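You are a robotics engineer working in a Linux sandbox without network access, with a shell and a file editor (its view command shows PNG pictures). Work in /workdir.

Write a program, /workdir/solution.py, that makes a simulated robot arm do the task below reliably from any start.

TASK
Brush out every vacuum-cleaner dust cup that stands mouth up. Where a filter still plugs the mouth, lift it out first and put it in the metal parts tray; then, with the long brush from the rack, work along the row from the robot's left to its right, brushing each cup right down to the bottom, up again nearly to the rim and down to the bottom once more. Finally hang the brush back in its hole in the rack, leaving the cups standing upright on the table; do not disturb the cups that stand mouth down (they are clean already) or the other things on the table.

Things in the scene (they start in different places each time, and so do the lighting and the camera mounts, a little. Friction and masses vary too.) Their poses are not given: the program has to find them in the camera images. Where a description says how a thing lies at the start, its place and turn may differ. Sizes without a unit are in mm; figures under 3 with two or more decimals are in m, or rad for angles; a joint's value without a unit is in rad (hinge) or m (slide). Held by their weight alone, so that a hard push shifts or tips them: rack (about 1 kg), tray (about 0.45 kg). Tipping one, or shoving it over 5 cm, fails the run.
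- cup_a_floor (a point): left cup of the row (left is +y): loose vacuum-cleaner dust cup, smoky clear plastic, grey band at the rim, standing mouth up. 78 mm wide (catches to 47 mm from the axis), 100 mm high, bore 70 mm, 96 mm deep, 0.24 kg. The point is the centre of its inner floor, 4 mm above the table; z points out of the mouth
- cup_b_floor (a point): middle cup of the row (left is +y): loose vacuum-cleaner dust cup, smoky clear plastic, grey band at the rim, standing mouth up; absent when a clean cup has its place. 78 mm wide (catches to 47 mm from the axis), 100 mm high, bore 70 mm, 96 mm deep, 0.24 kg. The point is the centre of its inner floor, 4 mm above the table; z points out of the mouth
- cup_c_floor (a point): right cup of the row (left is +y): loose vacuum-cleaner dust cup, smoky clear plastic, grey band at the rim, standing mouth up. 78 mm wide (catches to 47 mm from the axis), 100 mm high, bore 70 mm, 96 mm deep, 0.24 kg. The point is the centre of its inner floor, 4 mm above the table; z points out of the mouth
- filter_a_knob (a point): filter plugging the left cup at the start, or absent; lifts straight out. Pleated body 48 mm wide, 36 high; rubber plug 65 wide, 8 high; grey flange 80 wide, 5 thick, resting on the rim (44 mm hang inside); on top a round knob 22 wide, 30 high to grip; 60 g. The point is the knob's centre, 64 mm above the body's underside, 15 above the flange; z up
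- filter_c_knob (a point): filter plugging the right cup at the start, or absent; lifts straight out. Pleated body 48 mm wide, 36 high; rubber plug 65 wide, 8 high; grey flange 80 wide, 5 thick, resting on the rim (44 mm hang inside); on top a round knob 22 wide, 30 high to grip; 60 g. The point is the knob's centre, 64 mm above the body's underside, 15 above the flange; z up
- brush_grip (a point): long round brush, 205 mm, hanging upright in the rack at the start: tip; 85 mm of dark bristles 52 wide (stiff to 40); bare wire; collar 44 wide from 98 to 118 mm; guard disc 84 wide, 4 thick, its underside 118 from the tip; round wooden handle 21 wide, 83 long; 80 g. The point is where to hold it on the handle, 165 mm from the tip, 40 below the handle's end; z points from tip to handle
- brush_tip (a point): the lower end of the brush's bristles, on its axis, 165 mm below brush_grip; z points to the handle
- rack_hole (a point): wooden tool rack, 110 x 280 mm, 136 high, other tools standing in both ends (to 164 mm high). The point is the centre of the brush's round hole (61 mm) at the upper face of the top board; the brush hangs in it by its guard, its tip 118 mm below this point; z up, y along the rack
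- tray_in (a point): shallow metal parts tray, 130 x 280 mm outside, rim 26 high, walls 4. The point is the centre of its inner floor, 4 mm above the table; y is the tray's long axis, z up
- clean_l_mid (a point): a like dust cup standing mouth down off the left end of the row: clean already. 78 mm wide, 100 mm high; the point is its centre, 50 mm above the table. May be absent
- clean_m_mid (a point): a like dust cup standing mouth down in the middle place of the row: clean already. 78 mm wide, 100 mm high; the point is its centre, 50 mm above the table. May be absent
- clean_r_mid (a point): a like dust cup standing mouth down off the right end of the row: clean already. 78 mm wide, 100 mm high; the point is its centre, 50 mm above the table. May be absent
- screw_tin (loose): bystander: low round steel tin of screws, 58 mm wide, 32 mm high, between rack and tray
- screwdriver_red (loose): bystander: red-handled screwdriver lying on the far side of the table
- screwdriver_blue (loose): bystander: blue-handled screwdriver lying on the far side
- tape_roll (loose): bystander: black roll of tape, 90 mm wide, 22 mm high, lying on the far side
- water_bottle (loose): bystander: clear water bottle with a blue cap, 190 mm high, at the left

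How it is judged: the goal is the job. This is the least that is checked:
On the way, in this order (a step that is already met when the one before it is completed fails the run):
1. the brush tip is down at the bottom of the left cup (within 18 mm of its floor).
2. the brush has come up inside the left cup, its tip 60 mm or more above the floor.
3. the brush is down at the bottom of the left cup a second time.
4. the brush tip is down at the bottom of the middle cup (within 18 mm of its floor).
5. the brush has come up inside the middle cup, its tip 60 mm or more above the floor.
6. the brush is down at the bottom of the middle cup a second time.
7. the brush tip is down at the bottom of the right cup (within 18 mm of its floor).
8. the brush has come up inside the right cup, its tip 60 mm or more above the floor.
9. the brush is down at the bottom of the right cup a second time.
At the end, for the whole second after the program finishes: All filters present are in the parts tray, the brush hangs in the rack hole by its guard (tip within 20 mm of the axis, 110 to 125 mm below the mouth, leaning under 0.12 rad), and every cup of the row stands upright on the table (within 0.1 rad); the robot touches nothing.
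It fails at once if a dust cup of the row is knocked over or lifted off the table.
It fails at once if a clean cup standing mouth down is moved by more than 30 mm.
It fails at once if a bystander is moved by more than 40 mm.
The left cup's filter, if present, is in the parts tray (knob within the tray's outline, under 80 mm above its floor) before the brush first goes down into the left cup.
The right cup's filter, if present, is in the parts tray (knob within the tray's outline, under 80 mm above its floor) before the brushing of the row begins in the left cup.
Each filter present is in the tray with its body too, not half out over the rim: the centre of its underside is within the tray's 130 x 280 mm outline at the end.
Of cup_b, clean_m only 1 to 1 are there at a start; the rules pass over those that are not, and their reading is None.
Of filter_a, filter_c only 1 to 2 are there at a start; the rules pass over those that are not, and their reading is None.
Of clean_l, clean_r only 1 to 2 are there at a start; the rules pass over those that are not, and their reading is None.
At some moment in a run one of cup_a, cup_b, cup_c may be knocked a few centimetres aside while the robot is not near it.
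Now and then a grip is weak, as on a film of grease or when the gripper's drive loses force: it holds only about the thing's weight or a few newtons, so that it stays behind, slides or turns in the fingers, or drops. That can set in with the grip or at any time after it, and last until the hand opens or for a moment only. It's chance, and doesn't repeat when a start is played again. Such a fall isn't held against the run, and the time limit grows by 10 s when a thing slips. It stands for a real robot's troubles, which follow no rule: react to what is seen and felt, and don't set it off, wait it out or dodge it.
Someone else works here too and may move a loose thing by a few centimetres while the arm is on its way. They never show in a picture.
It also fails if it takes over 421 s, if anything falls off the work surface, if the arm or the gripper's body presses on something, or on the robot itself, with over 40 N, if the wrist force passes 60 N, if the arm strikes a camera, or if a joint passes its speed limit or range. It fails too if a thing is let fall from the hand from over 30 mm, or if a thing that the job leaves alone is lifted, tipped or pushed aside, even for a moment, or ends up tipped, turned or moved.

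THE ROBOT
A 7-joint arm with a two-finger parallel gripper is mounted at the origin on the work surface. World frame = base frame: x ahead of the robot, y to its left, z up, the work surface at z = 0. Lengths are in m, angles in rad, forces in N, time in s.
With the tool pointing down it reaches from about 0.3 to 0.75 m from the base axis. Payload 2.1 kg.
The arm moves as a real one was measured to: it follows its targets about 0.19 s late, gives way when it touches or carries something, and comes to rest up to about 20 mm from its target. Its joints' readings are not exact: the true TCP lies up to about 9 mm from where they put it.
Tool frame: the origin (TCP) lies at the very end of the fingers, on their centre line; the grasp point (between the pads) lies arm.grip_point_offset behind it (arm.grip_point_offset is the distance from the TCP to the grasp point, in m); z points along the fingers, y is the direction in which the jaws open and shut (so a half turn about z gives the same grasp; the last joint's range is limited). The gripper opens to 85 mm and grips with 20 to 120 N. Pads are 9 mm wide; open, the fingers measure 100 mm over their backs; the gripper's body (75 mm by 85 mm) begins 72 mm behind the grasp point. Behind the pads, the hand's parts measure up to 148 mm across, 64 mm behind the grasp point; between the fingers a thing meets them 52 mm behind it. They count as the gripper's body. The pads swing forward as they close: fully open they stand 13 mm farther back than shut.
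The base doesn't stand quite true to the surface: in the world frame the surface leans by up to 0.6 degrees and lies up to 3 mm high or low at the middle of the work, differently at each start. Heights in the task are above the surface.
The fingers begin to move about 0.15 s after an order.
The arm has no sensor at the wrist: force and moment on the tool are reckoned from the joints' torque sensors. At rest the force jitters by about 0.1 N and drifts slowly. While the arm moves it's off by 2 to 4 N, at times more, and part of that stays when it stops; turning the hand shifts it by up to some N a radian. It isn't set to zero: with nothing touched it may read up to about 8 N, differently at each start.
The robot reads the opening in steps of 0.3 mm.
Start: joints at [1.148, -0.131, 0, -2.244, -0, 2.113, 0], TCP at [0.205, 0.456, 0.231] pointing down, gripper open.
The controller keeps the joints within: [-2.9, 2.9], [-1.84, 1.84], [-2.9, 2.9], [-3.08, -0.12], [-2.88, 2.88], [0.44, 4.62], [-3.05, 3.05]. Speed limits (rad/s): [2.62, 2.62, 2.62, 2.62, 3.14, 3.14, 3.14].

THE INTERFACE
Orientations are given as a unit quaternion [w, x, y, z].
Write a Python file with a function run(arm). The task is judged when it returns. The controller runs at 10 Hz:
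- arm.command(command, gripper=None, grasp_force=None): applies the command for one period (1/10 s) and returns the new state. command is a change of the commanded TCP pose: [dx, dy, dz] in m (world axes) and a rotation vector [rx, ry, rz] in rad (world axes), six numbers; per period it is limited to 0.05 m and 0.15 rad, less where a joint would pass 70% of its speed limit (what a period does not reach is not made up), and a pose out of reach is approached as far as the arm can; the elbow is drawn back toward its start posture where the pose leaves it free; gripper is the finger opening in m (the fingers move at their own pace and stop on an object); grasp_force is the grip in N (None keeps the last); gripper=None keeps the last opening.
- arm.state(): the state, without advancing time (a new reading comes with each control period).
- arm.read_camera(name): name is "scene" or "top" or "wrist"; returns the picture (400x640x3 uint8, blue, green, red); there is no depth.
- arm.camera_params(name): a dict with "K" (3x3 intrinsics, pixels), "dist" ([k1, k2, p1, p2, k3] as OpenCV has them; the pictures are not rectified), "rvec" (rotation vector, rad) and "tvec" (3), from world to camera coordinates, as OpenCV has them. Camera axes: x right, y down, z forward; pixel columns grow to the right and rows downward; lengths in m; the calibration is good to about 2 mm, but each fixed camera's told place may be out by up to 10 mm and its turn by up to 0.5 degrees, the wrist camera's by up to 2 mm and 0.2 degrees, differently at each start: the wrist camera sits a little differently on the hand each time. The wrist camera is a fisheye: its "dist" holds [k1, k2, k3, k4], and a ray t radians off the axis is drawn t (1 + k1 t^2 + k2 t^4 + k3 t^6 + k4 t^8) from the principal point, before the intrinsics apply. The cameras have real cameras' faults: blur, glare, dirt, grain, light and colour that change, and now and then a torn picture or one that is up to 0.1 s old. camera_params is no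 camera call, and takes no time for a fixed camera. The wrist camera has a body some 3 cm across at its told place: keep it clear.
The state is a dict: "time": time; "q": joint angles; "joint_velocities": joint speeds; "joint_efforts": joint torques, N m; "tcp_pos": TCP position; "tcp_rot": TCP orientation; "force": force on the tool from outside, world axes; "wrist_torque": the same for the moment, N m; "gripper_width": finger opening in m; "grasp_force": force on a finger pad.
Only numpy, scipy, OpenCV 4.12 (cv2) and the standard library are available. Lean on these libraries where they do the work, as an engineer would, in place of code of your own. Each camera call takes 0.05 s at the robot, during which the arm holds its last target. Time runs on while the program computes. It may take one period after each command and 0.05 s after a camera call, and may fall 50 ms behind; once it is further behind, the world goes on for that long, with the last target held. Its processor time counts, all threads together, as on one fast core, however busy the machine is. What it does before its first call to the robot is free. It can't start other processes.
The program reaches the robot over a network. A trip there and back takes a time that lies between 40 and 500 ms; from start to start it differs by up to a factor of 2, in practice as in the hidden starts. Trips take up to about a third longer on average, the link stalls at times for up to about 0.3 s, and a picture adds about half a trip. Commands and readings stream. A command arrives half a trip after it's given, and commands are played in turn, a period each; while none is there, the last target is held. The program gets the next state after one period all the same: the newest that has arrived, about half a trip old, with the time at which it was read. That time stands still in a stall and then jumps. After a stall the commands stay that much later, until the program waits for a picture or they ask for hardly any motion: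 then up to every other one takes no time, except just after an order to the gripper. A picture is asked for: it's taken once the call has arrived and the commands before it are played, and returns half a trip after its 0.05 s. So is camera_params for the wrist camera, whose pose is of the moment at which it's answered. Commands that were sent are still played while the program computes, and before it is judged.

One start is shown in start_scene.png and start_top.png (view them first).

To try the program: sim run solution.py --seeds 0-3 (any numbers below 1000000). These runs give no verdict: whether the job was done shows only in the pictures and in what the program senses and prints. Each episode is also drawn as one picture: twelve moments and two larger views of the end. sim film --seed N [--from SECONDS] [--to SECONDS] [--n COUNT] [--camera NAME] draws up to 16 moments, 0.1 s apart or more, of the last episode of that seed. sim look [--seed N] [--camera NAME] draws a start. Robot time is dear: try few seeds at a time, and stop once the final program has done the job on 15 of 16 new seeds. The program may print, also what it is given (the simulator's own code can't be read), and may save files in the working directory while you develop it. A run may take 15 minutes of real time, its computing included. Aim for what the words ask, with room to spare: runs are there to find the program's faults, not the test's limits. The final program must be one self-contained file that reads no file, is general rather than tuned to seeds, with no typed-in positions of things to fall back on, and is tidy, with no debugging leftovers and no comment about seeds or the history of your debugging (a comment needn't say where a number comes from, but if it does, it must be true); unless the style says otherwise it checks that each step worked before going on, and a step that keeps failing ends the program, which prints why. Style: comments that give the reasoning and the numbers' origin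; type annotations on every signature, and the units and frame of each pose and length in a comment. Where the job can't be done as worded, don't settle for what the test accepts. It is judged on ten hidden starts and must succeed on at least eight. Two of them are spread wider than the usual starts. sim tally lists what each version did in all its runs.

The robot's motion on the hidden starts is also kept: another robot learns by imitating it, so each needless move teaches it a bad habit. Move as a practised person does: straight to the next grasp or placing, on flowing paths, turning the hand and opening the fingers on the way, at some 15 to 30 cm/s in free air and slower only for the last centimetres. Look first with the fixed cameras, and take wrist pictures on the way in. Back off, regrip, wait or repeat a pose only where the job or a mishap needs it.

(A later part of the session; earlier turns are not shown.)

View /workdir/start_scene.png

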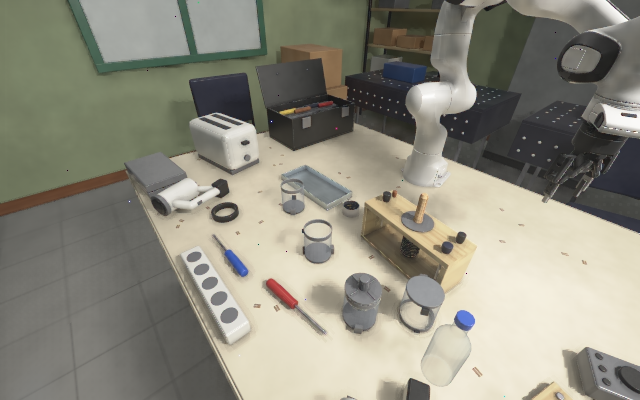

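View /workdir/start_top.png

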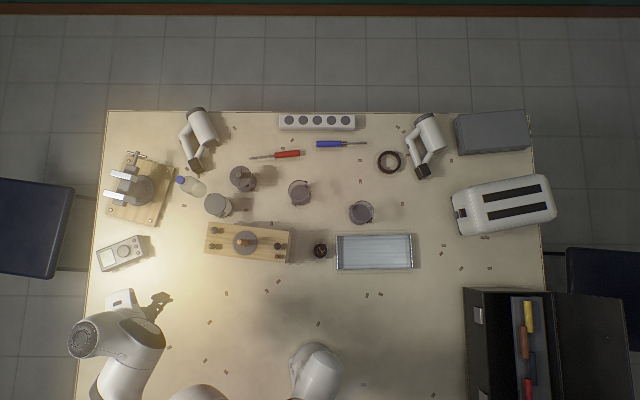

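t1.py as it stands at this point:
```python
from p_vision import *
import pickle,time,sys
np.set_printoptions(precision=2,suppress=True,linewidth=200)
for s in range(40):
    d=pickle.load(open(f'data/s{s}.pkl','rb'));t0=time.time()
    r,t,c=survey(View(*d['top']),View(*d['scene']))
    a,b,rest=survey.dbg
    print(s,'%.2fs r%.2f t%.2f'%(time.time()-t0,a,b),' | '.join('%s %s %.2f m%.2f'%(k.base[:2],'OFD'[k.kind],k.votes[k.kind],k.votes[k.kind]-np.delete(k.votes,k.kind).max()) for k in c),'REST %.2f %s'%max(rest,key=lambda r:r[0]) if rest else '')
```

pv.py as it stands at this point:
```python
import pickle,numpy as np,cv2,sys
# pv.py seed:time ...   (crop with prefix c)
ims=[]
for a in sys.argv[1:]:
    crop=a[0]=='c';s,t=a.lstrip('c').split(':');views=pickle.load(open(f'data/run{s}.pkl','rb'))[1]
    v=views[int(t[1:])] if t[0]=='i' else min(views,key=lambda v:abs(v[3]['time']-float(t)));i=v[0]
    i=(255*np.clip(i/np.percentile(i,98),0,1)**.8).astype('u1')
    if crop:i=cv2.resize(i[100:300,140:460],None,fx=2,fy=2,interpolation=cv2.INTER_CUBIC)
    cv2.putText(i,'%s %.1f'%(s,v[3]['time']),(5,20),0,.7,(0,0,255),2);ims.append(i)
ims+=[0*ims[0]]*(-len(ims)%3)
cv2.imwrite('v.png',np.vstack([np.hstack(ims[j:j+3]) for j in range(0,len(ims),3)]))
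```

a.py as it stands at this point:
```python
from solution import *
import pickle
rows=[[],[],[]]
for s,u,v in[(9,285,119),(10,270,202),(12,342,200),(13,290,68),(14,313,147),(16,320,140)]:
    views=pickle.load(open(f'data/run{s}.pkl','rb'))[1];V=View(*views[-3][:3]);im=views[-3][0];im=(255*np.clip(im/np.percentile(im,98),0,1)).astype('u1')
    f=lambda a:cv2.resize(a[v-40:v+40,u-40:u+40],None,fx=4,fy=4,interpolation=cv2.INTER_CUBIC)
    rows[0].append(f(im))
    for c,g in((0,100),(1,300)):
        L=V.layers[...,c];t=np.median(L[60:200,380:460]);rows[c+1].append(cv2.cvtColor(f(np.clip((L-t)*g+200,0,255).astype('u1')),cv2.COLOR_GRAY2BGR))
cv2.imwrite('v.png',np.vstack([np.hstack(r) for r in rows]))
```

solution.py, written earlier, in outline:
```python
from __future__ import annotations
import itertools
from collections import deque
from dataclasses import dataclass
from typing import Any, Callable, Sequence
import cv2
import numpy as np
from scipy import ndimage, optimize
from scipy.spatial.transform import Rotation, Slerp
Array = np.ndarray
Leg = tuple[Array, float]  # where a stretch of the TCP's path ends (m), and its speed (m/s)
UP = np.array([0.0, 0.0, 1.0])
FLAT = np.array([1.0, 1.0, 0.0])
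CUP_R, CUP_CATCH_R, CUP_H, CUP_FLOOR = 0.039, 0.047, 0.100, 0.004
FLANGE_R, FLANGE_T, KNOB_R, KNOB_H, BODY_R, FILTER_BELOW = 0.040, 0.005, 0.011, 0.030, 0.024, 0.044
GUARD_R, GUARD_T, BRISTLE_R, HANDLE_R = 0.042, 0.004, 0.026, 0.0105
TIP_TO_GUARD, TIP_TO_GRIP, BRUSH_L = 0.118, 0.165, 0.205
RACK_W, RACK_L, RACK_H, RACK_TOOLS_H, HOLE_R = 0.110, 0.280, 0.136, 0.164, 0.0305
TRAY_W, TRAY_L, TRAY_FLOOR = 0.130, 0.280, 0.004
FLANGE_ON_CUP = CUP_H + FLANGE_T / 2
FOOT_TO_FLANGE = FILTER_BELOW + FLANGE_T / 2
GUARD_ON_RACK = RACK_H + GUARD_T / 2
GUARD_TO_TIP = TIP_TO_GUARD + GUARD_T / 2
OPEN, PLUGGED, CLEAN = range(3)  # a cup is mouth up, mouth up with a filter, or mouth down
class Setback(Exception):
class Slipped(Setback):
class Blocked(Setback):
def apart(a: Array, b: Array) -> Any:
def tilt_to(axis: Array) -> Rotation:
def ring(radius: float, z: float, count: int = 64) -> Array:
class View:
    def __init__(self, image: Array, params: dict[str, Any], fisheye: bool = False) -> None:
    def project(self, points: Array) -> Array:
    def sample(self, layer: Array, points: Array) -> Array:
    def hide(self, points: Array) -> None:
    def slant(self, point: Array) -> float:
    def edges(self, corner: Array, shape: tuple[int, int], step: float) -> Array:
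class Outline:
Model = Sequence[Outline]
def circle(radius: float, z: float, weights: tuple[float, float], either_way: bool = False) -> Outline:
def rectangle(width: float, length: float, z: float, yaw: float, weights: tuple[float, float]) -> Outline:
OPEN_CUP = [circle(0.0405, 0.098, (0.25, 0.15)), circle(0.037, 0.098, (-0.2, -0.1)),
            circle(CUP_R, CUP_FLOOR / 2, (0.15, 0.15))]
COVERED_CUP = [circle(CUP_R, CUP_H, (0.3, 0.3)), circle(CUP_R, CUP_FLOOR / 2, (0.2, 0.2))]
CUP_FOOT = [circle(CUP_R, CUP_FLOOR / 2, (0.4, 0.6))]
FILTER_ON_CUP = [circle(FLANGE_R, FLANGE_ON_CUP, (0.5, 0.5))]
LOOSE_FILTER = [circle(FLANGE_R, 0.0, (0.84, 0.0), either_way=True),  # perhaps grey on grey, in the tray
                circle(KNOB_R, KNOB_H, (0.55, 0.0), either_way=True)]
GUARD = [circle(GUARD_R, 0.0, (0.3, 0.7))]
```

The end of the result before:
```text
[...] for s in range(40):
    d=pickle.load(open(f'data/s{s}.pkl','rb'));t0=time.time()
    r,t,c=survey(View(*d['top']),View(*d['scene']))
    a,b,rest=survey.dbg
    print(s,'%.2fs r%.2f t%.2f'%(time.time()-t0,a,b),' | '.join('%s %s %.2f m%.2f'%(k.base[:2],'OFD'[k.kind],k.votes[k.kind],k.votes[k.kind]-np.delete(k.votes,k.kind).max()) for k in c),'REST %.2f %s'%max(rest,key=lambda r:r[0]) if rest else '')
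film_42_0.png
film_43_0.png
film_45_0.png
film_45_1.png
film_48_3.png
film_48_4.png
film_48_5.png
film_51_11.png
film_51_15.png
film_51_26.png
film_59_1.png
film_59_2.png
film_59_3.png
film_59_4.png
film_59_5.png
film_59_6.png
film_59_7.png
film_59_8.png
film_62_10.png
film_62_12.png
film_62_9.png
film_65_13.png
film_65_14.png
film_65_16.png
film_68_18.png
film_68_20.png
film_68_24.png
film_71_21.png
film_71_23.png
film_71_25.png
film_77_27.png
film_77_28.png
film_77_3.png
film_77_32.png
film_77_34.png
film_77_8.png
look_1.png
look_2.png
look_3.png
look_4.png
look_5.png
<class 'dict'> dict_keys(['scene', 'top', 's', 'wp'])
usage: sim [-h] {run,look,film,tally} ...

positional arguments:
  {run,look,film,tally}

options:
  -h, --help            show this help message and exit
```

```bash
cd /workdir && cat > t1.py <<'P'
import solution as S
from solution import *
import pickle,time,sys
np.set_printoptions(precision=2,suppress=True,linewidth=200)
for s in range(40):
    d=pickle.load(open(f'data/s{s}.pkl','rb'));t0=time.time()
    T,C=View(*d['top']),View(*d['scene'])
    r,t,c=survey(T,C)
    print(s,'%.2fs'%(time.time()-t0),' | '.join('%s %s %.2f'%((k.base[:2]*1e3).round().astype(int),'OFD'[k.kind],k.openness) for k in c))
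P
python3 t1.py; python3 pv.py 27:i0 27:i1 27:i2 27:i3 27:i4 27:i5 27:i6 27:i7 27:i8
```

View /workdir/v.png

```text
0 0.48s [704 132] O 0.17 | [542  24] O 0.02 | [ 647 -213] F -0.23 | [ 587 -387] D -inf
1 0.46s [692 345] D -inf | [683 105] F -0.26 | [575  51] D -0.34 | [ 515 -120] F -0.25
2 0.45s [575 411] D -inf | [656 291] F -0.16 | [671  45] D -0.37 | [608 -81] F -0.23
3 0.48s [650 330] D -inf | [671 213] F -0.19 | [707  69] O 0.13 | [ 683 -222] O 0.18 | [ 722 -504] D -inf
4 0.46s [578 318] D -inf | [614 120] F -0.26 | [620 -18] D -0.44 | [ 635 -168] F -0.27 | [ 608 -387] D -inf
5 0.46s [605 150] O 0.25 | [530  18] O 0.02 | [ 590 -174] F -0.24 | [ 617 -387] D -inf
6 0.46s [602 222] F -0.31 | [620 -45] D -0.42 | [ 629 -192] F -0.21 | [ 623 -381] D -inf
7 0.44s [629 207] O 0.21 | [605  30] O 0.32 | [ 557 -273] F -0.21 | [ 596 -375] D -inf
8 0.46s [599 336] D -inf | [527 114] F -0.14 | [692 -51] O 0.14 | [ 641 -180] F -0.26
9 0.46s [683 354] D -inf | [644 195] F -0.19 | [662  54] D -0.57 | [ 656 -240] F -0.20 | [ 611 -387] D -inf
10 0.43s [692 135] F -0.25 | [650 -24] O 0.11 | [ 653 -192] O 0.23 | [ 623 -390] D -inf
11 0.44s [632 336] D -inf | [518 138] F -0.23 | [629  39] D -0.54 | [ 671 -102] F -0.27 | [ 554 -387] D -inf
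12 0.48s [665 366] D -inf | [539 102] F -0.27 | [707  60] O 0.21 | [ 560 -195] F -0.29 | [ 596 -423] D -inf
13 0.48s [485 462] D -inf | [710  96] F -0.17 | [668 -63] O 0.24 | [ 659 -174] F -0.19 | [ 617 -399] D -inf
14 0.46s [569 375] D -inf | [569 240] F -0.26 | [620  -3] O 0.21 | [ 626 -120] F -0.33
15 0.47s [629 387] D -inf | [701  57] F -0.20 | [593  -9] D -0.46 | [ 713 -111] F -0.16 | [ 674 -300] D -inf
16 0.47s [683 180] F -0.23 | [596  60] D -0.39 | [662 -72] F -0.27 | [ 554 -357] D -inf
17 0.46s [491 297] D -inf | [605 180] O 0.21 | [692   9] O 0.28 | [ 626 -177] F -0.27 | [ 545 -414] D -inf
18 0.45s [548  99] O 0.18 | [683  18] D -0.51 | [ 695 -117] F -0.23 | [ 518 -378] D -inf
19 0.47s [626 378] D -inf | [650 186] F -0.27 | [566  57] D -0.46 | [593 -72] F -0.26 | [ 647 -324] D -inf
20 0.48s [695  48] F -0.24 | [617 -33] O 0.26 | [ 548 -234] O 0.21 | [ 467 -423] D -inf
21 0.47s [605 381] D -inf | [650 231] F -0.24 | [695 120] O 0.30 | [ 689 -162] O 0.21 | [ 620 -366] D -inf
22 0.48s [602 318] D -inf | [626 210] F -0.29 | [596  27] D -0.39 | [ 584 -276] F -0.25
23 0.47s [638 366] D -inf | [620 255] F -0.21 | [632   3] D -0.54 | [ 605 -231] O 0.18 | [ 593 -432] D -inf
24 0.49s [674 312] D -inf | [656  78] O 0.09 | [587 -21] D -0.39 | [ 584 -222] F -0.30 | [ 566 -378] D -inf
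25 0.51s [599 333] D -inf | [680 138] O 0.22 | [659 -57] O 0.02 | [ 608 -177] F -0.21 | [ 581 -369] D -inf
26 0.48s [584 363] D -inf | [689 189] F -0.26 | [638  30] D -0.45 | [ 503 -171] F -0.21 | [ 503 -417] D -inf
27 0.47s [632 348] D -inf | [689 213] F -0.24 | [656  66] O 0.05 | [ 683 -102] F -0.20
28 0.47s [575 393] D -inf | [677 129] F -0.27 | [644 -12] O 0.10 | [ 530 -228] F -0.21 | [ 617 -342] D -inf
29 0.46s [545 339] D -inf | [608 144] F -0.26 | [650  -3] D -0.45 | [ 632 -117] O 0.22 | [ 578 -411] D -inf
30 0.49s [518 405] D -inf | [617 255] F -0.29 | [626 108] O 0.21 | [ 689 -186] O 0.26
31 0.49s [611 393] D -inf | [599 252] F -0.20 | [605  12] D -0.52 | [674 -87] O 0.19 | [ 650 -333] D -inf
32 0.44s [671 219] F -0.24 | [647  96] O 0.13 | [ 674 -129] F -0.26 | [ 587 -372] D -inf
33 0.46s [647 192] F -0.26 | [623 -66] O 0.26 | [ 617 -255] O 0.24 | [ 596 -417] D -inf
34 0.47s [509 384] D -inf | [656 276] F -0.22 | [692   3] O 0.20 | [ 530 -228] O 0.14 | [ 563 -369] D -inf
35 0.48s [584 321] D -inf | [566  96] F -0.20 | [575 -21] O 0.14 | [ 671 -117] O 0.28 | [ 593 -363] D -inf
36 0.45s [593 345] D -inf | [644 114] F -0.26 | [551 -30] O 0.19 | [ 566 -207] F -0.21 | [ 593 -435] D -inf
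37 0.45s [644 330] D -inf | [647 210] F -0.27 | [587  -9] O 0.20 | [ 680 -135] O 0.26 | [ 614 -357] D -inf
38 0.47s [620 411] D -inf | [665 183] F -0.28 | [605 -36] D -0.59 | [ 668 -219] F -0.25 | [ 614 -417] D -inf
39 0.45s [602 336] D -inf | [596 192] F -0.33 | [662   3] D -0.44 | [ 686 -147] F -0.16 | [ 596 -384] D -inf
```

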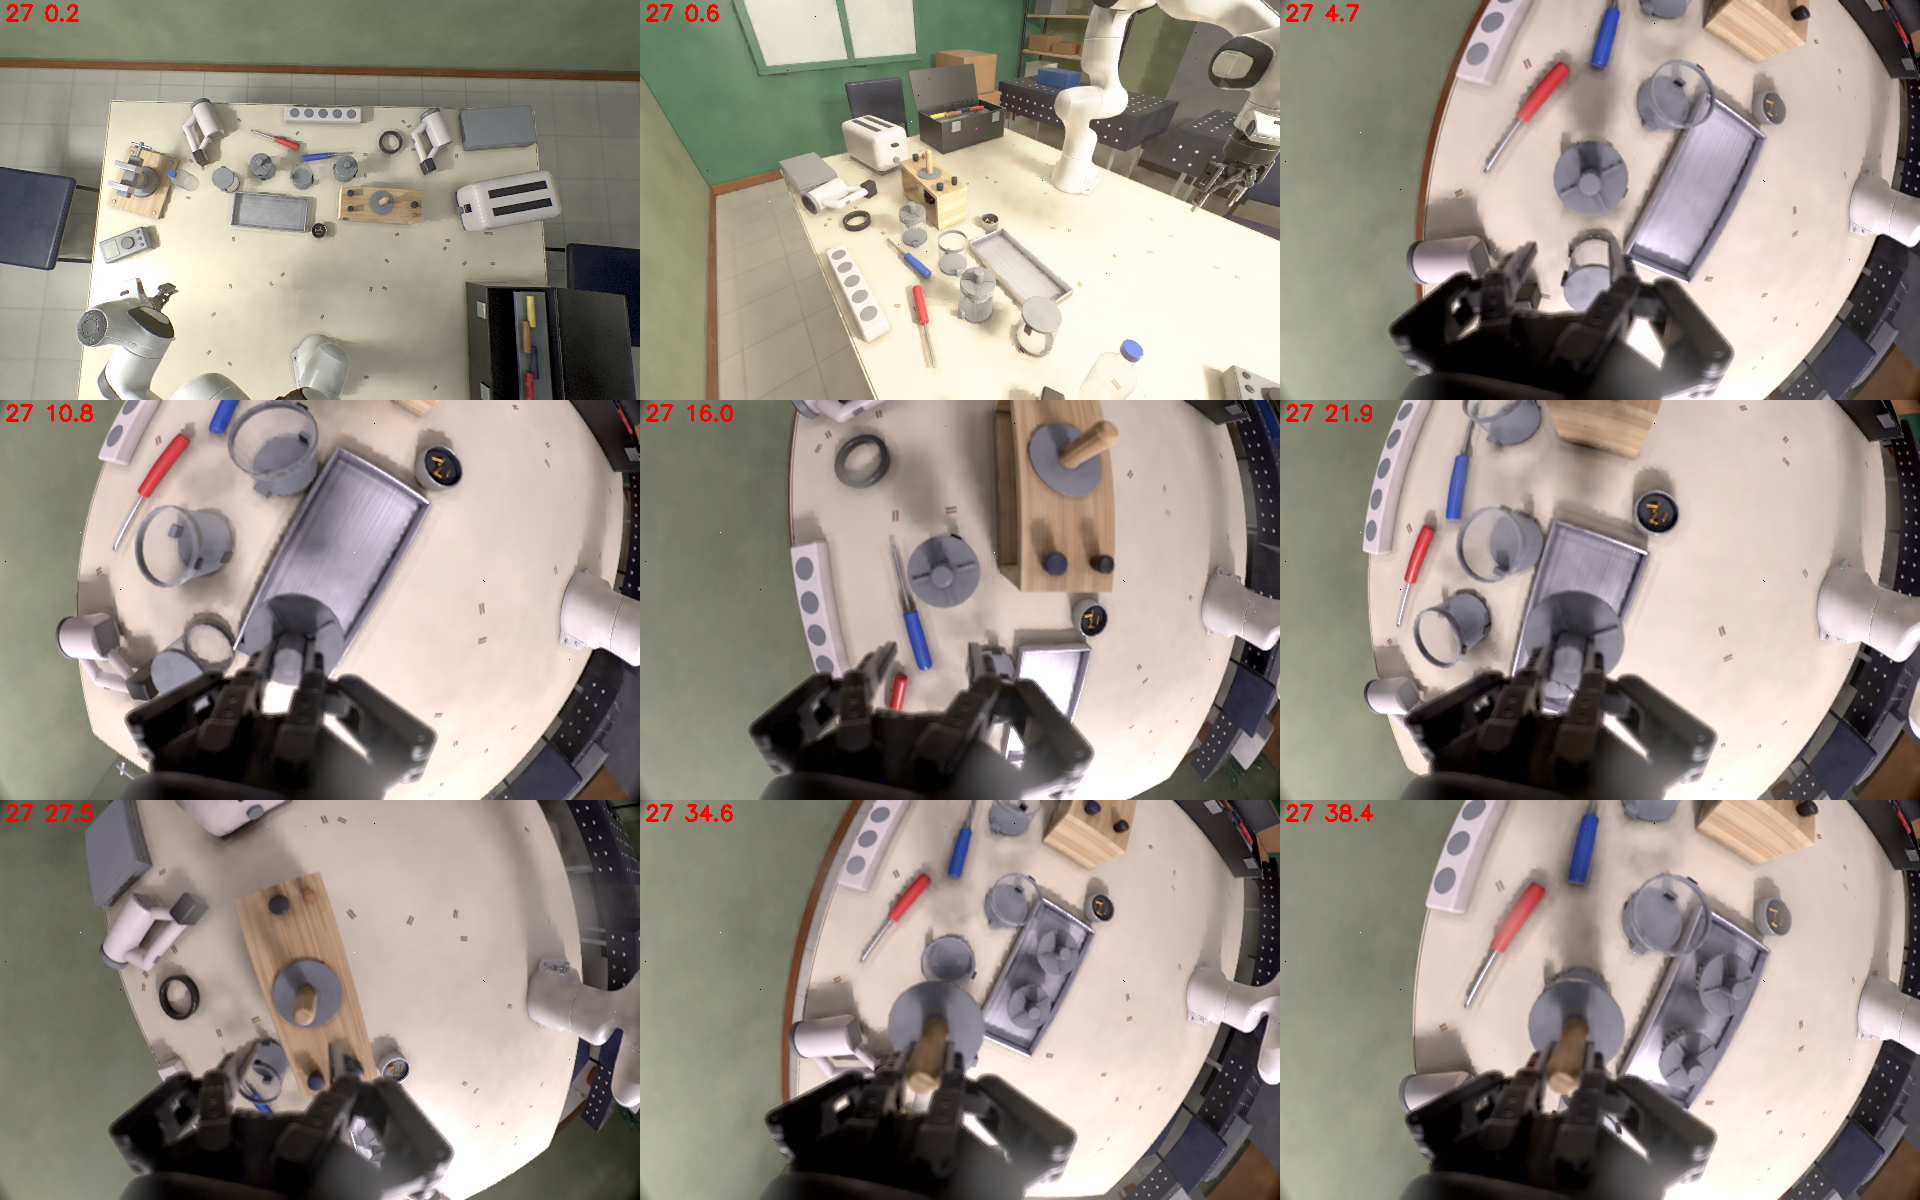

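```bash
cd /workdir && cat > off.py <<'P'
from solution import *
import pickle,time
np.set_printoptions(precision=2,suppress=True,linewidth=200)
def V(v):
    x=View(*v[:3])
    if v[2]:
        P,r,_=kinematics(v[3]['q']+JOINT_OFFSETS);x.hide(P+r.apply(list(itertools.product((-0.02, 0.1), (-0.075, 0.075), (-0.06, -0.1)))))
    return x
def load(s): return pickle.load(open(f'data/run{s}.pkl','rb'))[1]
mm=lambda v:(np.asarray(v)*1e3).round().astype(int).tolist()
P
cat > a.py <<'P'
from off import *
vs=load(27);T,C=V(vs[0]),V(vs[1])
s=Search(T,np.array([.65,.06,0]),.05,.003)
for m in (COVERED_CUP,OPEN_CUP):
    for sc,p in s.peaks(m,2,.01): print(sc,mm(p),cup_likeness(T,p,.004),cup_likeness(C,p,.025))
for v in vs[2:9]:
    w=V(v);b=np.array([.638,.063,0]);print(v[3]['time'],'slant',w.slant(b+CUP_H*UP))
    s=Search(w,b,.09,.002)
    for m in (COVERED_CUP,OPEN_CUP):
        sc,p=s.best(m);print('   ',round(sc,2),mm(p),cup_likeness(w,p,.004))
P
python3 a.py
```

```text
0.621250331401825 [638, 63, 0] [0.36 0.45 0.55] [0.42 0.38 0.26]
0.5791771411895752 [656, 69, 0] [0.36 0.39 0.24] [0.43 0.37 0.26]
0.30209267139434814 [647, 66, 0] [0.34 0.4  0.42] [0.42 0.37 0.26]
0.17942865192890167 [677, 81, 0] [0.09 0.11 0.09] [0.38 0.31 0.22]
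4.7167 slant 0.4770571929301905
    0.6 [616, 91, 0] [0.55 0.55 0.46]
    0.35 [618, 95, 0] [0.56 0.54 0.46]
10.8333 slant 0.6927360090190038
    0.63 [618, 95, 0] [0.25 0.23 0.2 ]
    0.43 [616, 95, 0] [0.25 0.23 0.2 ]
15.9667 slant 0.6747805983944638
    0.15 [724, 21, 0] [0.1  0.06 0.07]
    0.08 [716, 27, 0] [0. 0. 0.]
21.9167 slant 0.5517831397661418
    0.59 [616, 93, 0] [0.36 0.32 0.28]
    0.44 [614, 93, 0] [0.37 0.33 0.28]
27.4667 slant 1.0698119733446734
    0.04 [550, -27, 0] [0. 0. 0.]
    0.03 [550, -27, 0] [0. 0. 0.]
34.5833 slant 0.35602471784015755
    0.58 [616, 89, 0] [0.5  0.49 0.43]
    0.29 [618, 99, 0] [0.5  0.48 0.39]
38.375 slant 0.37971906571920305
    0.54 [616, 93, 0] [0.48 0.47 0.44]
    0.36 [618, 97, 0] [0.48 0.46 0.43]
```

```bash
cd /workdir && cat > a.py <<'P'
from off import *
import glob
rows=[]
for s in [0,1,2,3,4,5,6,7,8,9,10,11,12,13,14,15,16,18,20,21,23,24,25,26,27,28,32,34]:
    try: vs=load(s); V(vs[2])
    except Exception as e: print(s,'skip',e); continue
    d=pickle.load(open(f'data/s{s}.pkl','rb'));r,t,cups=survey(View(*d['top']),View(*d['scene']))
    j=Job.__new__(Job);j.cups=cups;j.surface=0
    for c in cups:
        if c.cover!=CLEAN: continue
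        k=c.kind
        out=[]
        for v in vs[2:9]:
            if not v[2]: continue
            w=V(v);sl=w.slant(c.base+CUP_H*UP)
            if sl>1.1: continue
            so,po=j._find_cup(w,c,OPEN_CUP,.06);sc,pc=j._find_cup(w,c,COVERED_CUP,.06)
            lo,lc=cup_likeness(w,po,.004),cup_likeness(w,pc,.004)
            if lo.any() and lc.any(): rows.append((s,k,sl,so,sc,*lo,*lc,apart(po,pc),v[3]['time']))
pickle.dump(np.array(rows),open('data/mid.npy','wb'))
R=np.array(rows)
for k in (0,2):
    print('kind',k);print(R[R[:,1]==k])
P
python3 - <<'P'
import re
s=open('/workdir/a.py').read().replace("pickle.dump(np.array","np.set_printoptions(threshold=100000)\npickle.dump(np.array")
open('/workdir/a.py','w').write(s)
P
python3 a.py
```

```text
kind 0
[[ 0.    0.    0.49  0.59  0.66  0.59  0.47  0.38  0.59  0.47  0.38  0.   24.67]
 [ 3.    0.    0.45  0.44  0.78  0.52  0.47  0.46  0.51  0.47  0.48  0.01  5.51]
 [ 3.    0.    0.36  0.46  0.83  0.63  0.58  0.53  0.61  0.56  0.52  0.   27.29]
 [ 3.    0.    0.39  0.54  0.79  0.42  0.34  0.32  0.42  0.36  0.34  0.01 31.19]
 [ 3.    0.    0.08  0.43  0.62  0.45  0.39  0.38  0.45  0.42  0.4   0.01 36.89]
 [ 3.    0.    0.24  0.3   0.43  0.23  0.23  0.14  0.2   0.19  0.14  0.   40.88]
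 [ 5.    0.    0.41  0.46  0.71  0.64  0.49  0.4   0.64  0.5   0.41  0.   18.99]
 [ 5.    0.    0.35  0.36  0.76  0.54  0.5   0.44  0.56  0.52  0.46  0.01 25.44]
 [ 5.    0.    0.4   0.4   0.73  0.46  0.41  0.37  0.48  0.44  0.45  0.01 29.48]
 [ 5.    0.    0.09  0.46  0.72  0.5   0.38  0.39  0.51  0.37  0.39  0.   35.28]
 [ 7.    0.    0.4   0.51  0.86  0.72  0.62  0.52  0.73  0.62  0.52  0.   26.68]
 [ 7.    0.    0.47  0.55  0.82  0.73  0.59  0.52  0.73  0.59  0.51  0.   30.36]
 [ 7.    0.    0.11  0.55  0.89  0.68  0.62  0.59  0.66  0.63  0.6   0.01 36.12]
 [ 8.    0.    0.82  0.35  0.31  0.18  0.14  0.05  0.18  0.14  0.05  0.    5.11]
 [ 8.    0.    0.41  0.32  0.67  0.48  0.62  0.44  0.5   0.64  0.56  0.01 18.02]
 [10.    0.    0.51  0.32  0.71  0.59  0.48  0.44  0.59  0.48  0.46  0.    5.54]
 [10.    0.    0.23  0.32  0.71  0.49  0.41  0.34  0.5   0.43  0.41  0.01 13.57]
 [12.    0.    0.66  0.49  0.55  0.29  0.24  0.22  0.29  0.25  0.23  0.    4.89]
 [13.    0.    0.51  0.47  0.66  0.55  0.43  0.34  0.55  0.43  0.34  0.    5.32]
 [13.    0.    0.6   0.54  0.66  0.7   0.57  0.47  0.7   0.56  0.47  0.   13.12]
 [20.    0.    0.32  0.51  0.77  0.66  0.51  0.43  0.67  0.51  0.43  0.01  5.2 ]
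 [20.    0.    0.87  0.51  0.47  0.5   0.4   0.31  0.49  0.37  0.31  0.01 10.97]
 [20.    0.    0.13  0.26  0.46  0.19  0.27  0.22  0.21  0.2   0.18  0.03 24.79]
 [21.    0.    0.35  0.35  0.72  0.53  0.46  0.44  0.53  0.46  0.43  0.    4.59]
 [21.    0.    0.89  0.33  0.43  0.27  0.21  0.17  0.27  0.22  0.17  0.   17.93]
 [21.    0.    0.26  0.38  0.67  0.52  0.48  0.46  0.53  0.49  0.46  0.   24.  ]
 [21.    0.    0.27  0.49  0.67  0.45  0.35  0.33  0.43  0.32  0.31  0.   27.63]
 [21.    0.    0.15  0.35  0.57  0.41  0.34  0.32  0.41  0.34  0.33  0.   32.81]
 [25.    0.    0.72  0.42  0.48  0.26  0.17  0.14  0.26  0.17  0.14  0.   19.59]
 [25.    0.    0.45  0.35  0.71  0.55  0.49  0.4   0.55  0.49  0.4   0.   25.77]
 [25.    0.    0.58  0.38  0.49  0.41  0.36  0.26  0.41  0.36  0.27  0.   29.75]
 [25.    0.    0.11  0.4   0.61  0.36  0.29  0.3   0.36  0.29  0.3   0.   35.42]
 [27.    0.    0.45  0.34  0.59  0.55  0.54  0.46  0.55  0.55  0.46  0.    4.72]
 [27.    0.    0.75  0.41  0.64  0.25  0.23  0.2   0.25  0.23  0.2   0.   10.83]
 [27.    0.    0.63  0.43  0.6   0.37  0.33  0.29  0.35  0.3   0.27  0.   21.92]
 [27.    0.    0.34  0.28  0.59  0.49  0.47  0.41  0.49  0.49  0.42  0.01 34.58]
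 [27.    0.    0.34  0.35  0.55  0.48  0.46  0.44  0.48  0.47  0.44  0.   38.38]
 [28.    0.    0.42  0.27  0.61  0.55  0.43  0.35  0.55  0.42  0.41  0.01  5.28]
 [28.    0.    0.53  0.4   0.62  0.5   0.48  0.43  0.53  0.49  0.44  0.   30.12]
 [28.    0.    0.27  0.31  0.69  0.6   0.51  0.49  0.6   0.5   0.48  0.   36.25]
 [28.    0.    0.22  0.32  0.67  0.6   0.47  0.5   0.6   0.51  0.5   0.   40.09]
 [32.    0.    0.38  0.46  0.72  0.63  0.56  0.48  0.63  0.56  0.47  0.    5.41]
 [32.    0.    0.73  0.54  0.52  0.25  0.19  0.14  0.25  0.19  0.13  0.   25.93]
 [32.    0.    0.22  0.45  0.78  0.64  0.56  0.54  0.64  0.57  0.54  0.   38.88]
 [32.    0.    0.18  0.58  0.79  0.71  0.57  0.56  0.7   0.57  0.56  0.   42.97]
 [34.    0.    0.61  0.49  0.75  0.3   0.29  0.22  0.3   0.3   0.23  0.   17.94]
 [34.    0.    0.71  0.32  0.57  0.5   0.45  0.39  0.5   0.45  0.38  0.   24.02]
 [34.    0.    0.68  0.3   0.59  0.49  0.44  0.39  0.49  0.44  0.39  0.   30.56]
 [34.    0.    0.75  0.31  0.51  0.47  0.44  0.36  0.48  0.44  0.35  0.   38.01]]
kind 2
[[ 0.    2.    0.53  0.28  0.51  0.37  0.44  0.41  0.37  0.44  0.41  0.01  5.45]
 [ 1.    2.    0.72  0.25  0.42  0.16  0.19  0.29  0.16  0.19  0.29  0.   10.48]
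 [ 1.    2.    0.92  0.14  0.25  0.12  0.13  0.18  0.12  0.13  0.18  0.   22.66]
 [ 1.    2.    0.37  0.28  0.54  0.37  0.5   0.47  0.38  0.49  0.47  0.01  4.89]
 [ 1.    2.    0.5   0.29  0.57  0.37  0.44  0.49  0.37  0.44  0.48  0.   22.66]
 [ 2.    2.    0.71  0.29  0.45  0.37  0.45  0.5   0.36  0.44  0.47  0.01  4.41]
 [ 2.    2.    0.58  0.29  0.63  0.36  0.47  0.47  0.36  0.47  0.45  0.01 30.63]
 [ 3.    2.    0.41  0.15  0.35  0.19  0.21  0.17  0.13  0.18  0.16  0.06 27.29]
 [ 3.    2.    0.86  0.07  0.11  0.07  0.08  0.05  0.06  0.07  0.06  0.   31.19]
 [ 3.    2.    0.88  0.16  0.26  0.23  0.28  0.34  0.24  0.28  0.33  0.01 18.71]
 [ 4.    2.    0.81  0.22  0.33  0.22  0.26  0.33  0.21  0.26  0.33  0.   31.41]
 [ 4.    2.    0.31  0.32  0.55  0.45  0.62  0.57  0.45  0.57  0.6   0.01  5.53]
 [ 4.    2.    0.65  0.31  0.69  0.46  0.57  0.64  0.46  0.57  0.63  0.01 31.41]
 [ 4.    2.    0.63  0.26  0.49  0.36  0.45  0.44  0.35  0.44  0.44  0.   17.85]
 [ 4.    2.    0.8   0.22  0.36  0.27  0.37  0.4   0.27  0.37  0.4   0.   24.42]
 [ 5.    2.    0.66  0.28  0.55  0.31  0.33  0.35  0.29  0.31  0.35  0.01  6.28]
 [ 6.    2.    0.79  0.22  0.34  0.37  0.46  0.53  0.37  0.46  0.51  0.01  4.92]
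 [ 6.    2.    1.03  0.26  0.45  0.39  0.47  0.56  0.38  0.47  0.55  0.   11.34]
 [ 6.    2.    0.49  0.32  0.63  0.47  0.57  0.56  0.47  0.58  0.57  0.   16.88]
 [ 6.    2.    0.8   0.2   0.28  0.19  0.29  0.35  0.2   0.3   0.35  0.   23.34]
 [ 7.    2.    0.38  0.23  0.5   0.37  0.5   0.42  0.38  0.5   0.44  0.01  6.17]
 [ 7.    2.    0.83  0.23  0.51  0.31  0.37  0.49  0.3   0.37  0.48  0.01 19.67]
 [ 9.    2.    0.58  0.24  0.44  0.3   0.38  0.48  0.29  0.37  0.47  0.01 13.09]
 [ 9.    2.    0.43  0.32  0.72  0.59  0.74  0.72  0.59  0.74  0.72  0.    5.17]
 [11.    2.    0.23  0.33  0.7   0.47  0.66  0.66  0.46  0.66  0.66  0.    5.26]
 [11.    2.    0.38  0.31  0.64  0.48  0.64  0.67  0.47  0.62  0.68  0.01  8.87]
 [11.    2.    0.21  0.33  0.63  0.51  0.69  0.69  0.51  0.68  0.67  0.01 11.78]
 [11.    2.    0.41  0.28  0.68  0.36  0.53  0.61  0.35  0.51  0.6   0.   14.59]
 [11.    2.    0.94  0.16  0.2   0.19  0.23  0.37  0.19  0.23  0.36  0.   17.44]
 [11.    2.    0.61  0.3   0.57  0.45  0.54  0.53  0.44  0.53  0.53  0.    5.26]
 [11.    2.    0.75  0.24  0.45  0.35  0.44  0.49  0.35  0.44  0.49  0.    8.87]
 [11.    2.    0.85  0.19  0.39  0.32  0.42  0.51  0.3   0.4   0.48  0.01 11.78]
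 [11.    2.    0.41  0.32  0.66  0.58  0.72  0.64  0.58  0.72  0.64  0.   14.59]
 [11.    2.    0.34  0.31  0.61  0.44  0.61  0.68  0.43  0.59  0.66  0.   17.44]
 [11.    2.    0.8   0.24  0.35  0.14  0.16  0.22  0.14  0.17  0.22  0.   20.87]
 [11.    2.    0.43  0.3   0.62  0.29  0.4   0.38  0.28  0.39  0.36  0.   23.74]
 [12.    2.    0.68  0.29  0.45  0.3   0.37  0.47  0.3   0.37  0.48  0.   12.53]
 [13.    2.    0.75  0.31  0.6   0.42  0.51  0.6   0.42  0.51  0.59  0.   13.12]
 [14.    2.    0.59  0.36  0.63  0.37  0.48  0.59  0.36  0.48  0.59  0.   12.25]
 [15.    2.    0.3   0.24  0.52  0.24  0.33  0.34  0.24  0.33  0.34  0.    4.86]
 [15.    2.    0.3   0.25  0.54  0.28  0.38  0.39  0.28  0.38  0.39  0.    8.28]
 [15.    2.    0.24  0.25  0.54  0.32  0.43  0.39  0.32  0.43  0.39  0.   11.27]
 [15.    2.    0.21  0.26  0.59  0.3   0.41  0.39  0.3   0.41  0.39  0.   13.91]
 [15.    2.    0.64  0.18  0.3   0.2   0.25  0.32  0.21  0.25  0.32  0.   20.23]
 [15.    2.    1.05  0.1   0.19  0.09  0.1   0.15  0.09  0.09  0.15  0.01 22.66]
 [15.    2.    0.84  0.18  0.34  0.34  0.42  0.48  0.35  0.41  0.48  0.01  4.86]
 [15.    2.    0.85  0.17  0.3   0.31  0.39  0.46  0.32  0.4   0.46  0.01  8.28]
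 [15.    2.    0.81  0.19  0.36  0.36  0.44  0.49  0.36  0.45  0.48  0.01 13.91]
 [15.    2.    0.23  0.29  0.58  0.41  0.58  0.54  0.4   0.58  0.54  0.   17.  ]
 [15.    2.    0.4   0.26  0.47  0.39  0.46  0.49  0.38  0.47  0.5   0.   20.23]
 [15.    2.    0.13  0.24  0.62  0.36  0.54  0.53  0.36  0.53  0.51  0.   22.66]
 [15.    2.    0.78  0.22  0.35  0.31  0.39  0.49  0.11  0.16  0.26  0.05 17.  ]
 [15.    2.    0.77  0.28  0.4   0.3   0.38  0.46  0.3   0.4   0.45  0.01 22.66]
 [16.    2.    0.45  0.18  0.46  0.34  0.46  0.42  0.34  0.47  0.41  0.01  5.76]
 [16.    2.    0.67  0.26  0.42  0.35  0.39  0.48  0.35  0.39  0.48  0.   14.82]
 [18.    2.    0.44  0.32  0.63  0.28  0.41  0.41  0.27  0.4   0.39  0.   27.73]
 [18.    2.    0.5   0.33  0.61  0.27  0.38  0.37  0.27  0.39  0.38  0.   29.86]
 [18.    2.    0.57  0.31  0.53  0.42  0.52  0.52  0.42  0.52  0.51  0.   20.94]
 [20.    2.    0.58  0.14  0.49  0.27  0.32  0.4   0.26  0.31  0.4   0.   16.92]
 [21.    2.    0.9   0.23  0.38  0.14  0.2   0.26  0.14  0.19  0.26  0.   17.93]
 [21.    2.    0.56  0.16  0.27  0.22  0.2   0.15  0.15  0.2   0.19  0.07 24.  ]
 [23.    2.    0.51  0.18  0.28  0.11  0.15  0.19  0.1   0.15  0.2   0.    4.65]
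 [23.    2.    0.72  0.23  0.38  0.18  0.23  0.27  0.17  0.2   0.26  0.01 18.87]
 [23.    2.    0.42  0.13  0.22  0.15  0.22  0.16  0.17  0.23  0.2   0.01 24.56]
 [23.    2.    0.86  0.17  0.3   0.22  0.27  0.31  0.13  0.1   0.19  0.05  4.65]
 [23.    2.    0.74  0.22  0.34  0.33  0.41  0.5   0.33  0.42  0.51  0.   18.87]
 [23.    2.    0.64  0.26  0.49  0.37  0.44  0.49  0.37  0.43  0.49  0.   24.56]
 [23.    2.    0.81  0.22  0.33  0.29  0.36  0.39  0.29  0.36  0.39  0.   28.32]
 [23.    2.    0.5   0.31  0.54  0.44  0.56  0.52  0.44  0.56  0.53  0.   36.12]
 [24.    2.    0.92  0.18  0.23  0.22  0.23  0.32  0.21  0.23  0.31  0.   12.86]
 [24.    2.    0.22  0.31  0.67  0.5   0.68  0.62  0.5   0.68  0.65  0.01 27.7 ]
 [24.    2.    0.51  0.3   0.55  0.43  0.51  0.54  0.42  0.5   0.54  0.    5.92]
 [24.    2.    0.83  0.28  0.48  0.37  0.45  0.53  0.37  0.45  0.53  0.   19.39]
 [25.    2.    0.64  0.25  0.48  0.33  0.41  0.41  0.33  0.41  0.41  0.    6.35]
 [26.    2.    0.09  0.3   0.48  0.44  0.62  0.55  0.43  0.6   0.56  0.01  4.62]
 [26.    2.    0.16  0.34  0.47  0.47  0.65  0.58  0.47  0.65  0.59  0.01 11.02]
 [26.    2.    0.12  0.34  0.57  0.45  0.65  0.6   0.44  0.64  0.59  0.   13.73]
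 [26.    2.    0.55  0.36  0.57  0.44  0.57  0.6   0.43  0.56  0.59  0.   16.23]
 [26.    2.    0.57  0.27  0.42  0.32  0.37  0.36  0.31  0.34  0.32  0.01 22.68]
 [26.    2.    0.9   0.24  0.51  0.42  0.55  0.73  0.41  0.54  0.75  0.    8.22]
 [26.    2.    0.94  0.15  0.25  0.17  0.16  0.19  0.12  0.14  0.2   0.01 11.02]
 [26.    2.    0.79  0.28  0.53  0.29  0.39  0.46  0.3   0.39  0.46  0.   19.68]
 [26.    2.    1.    0.18  0.43  0.38  0.51  0.69  0.38  0.5   0.69  0.   22.68]
 [27.    2.    0.47  0.2   0.3   0.26  0.3   0.19  0.26  0.27  0.17  0.   34.58]
 [28.    2.    0.53  0.26  0.51  0.4   0.47  0.45  0.4   0.47  0.45  0.   17.39]
 [32.    2.    0.68  0.34  0.62  0.42  0.52  0.57  0.42  0.52  0.57  0.   31.82]
 [34.    2.    0.66  0.08  0.12  0.07 -0.    0.05  0.08  0.02  0.06  0.01 30.56]]
```

```bash
cd /workdir && python3 pv.py 8:i0 8:i2 8:i3 8:i4 8:i5 8:i6
```

View /workdir/v.png

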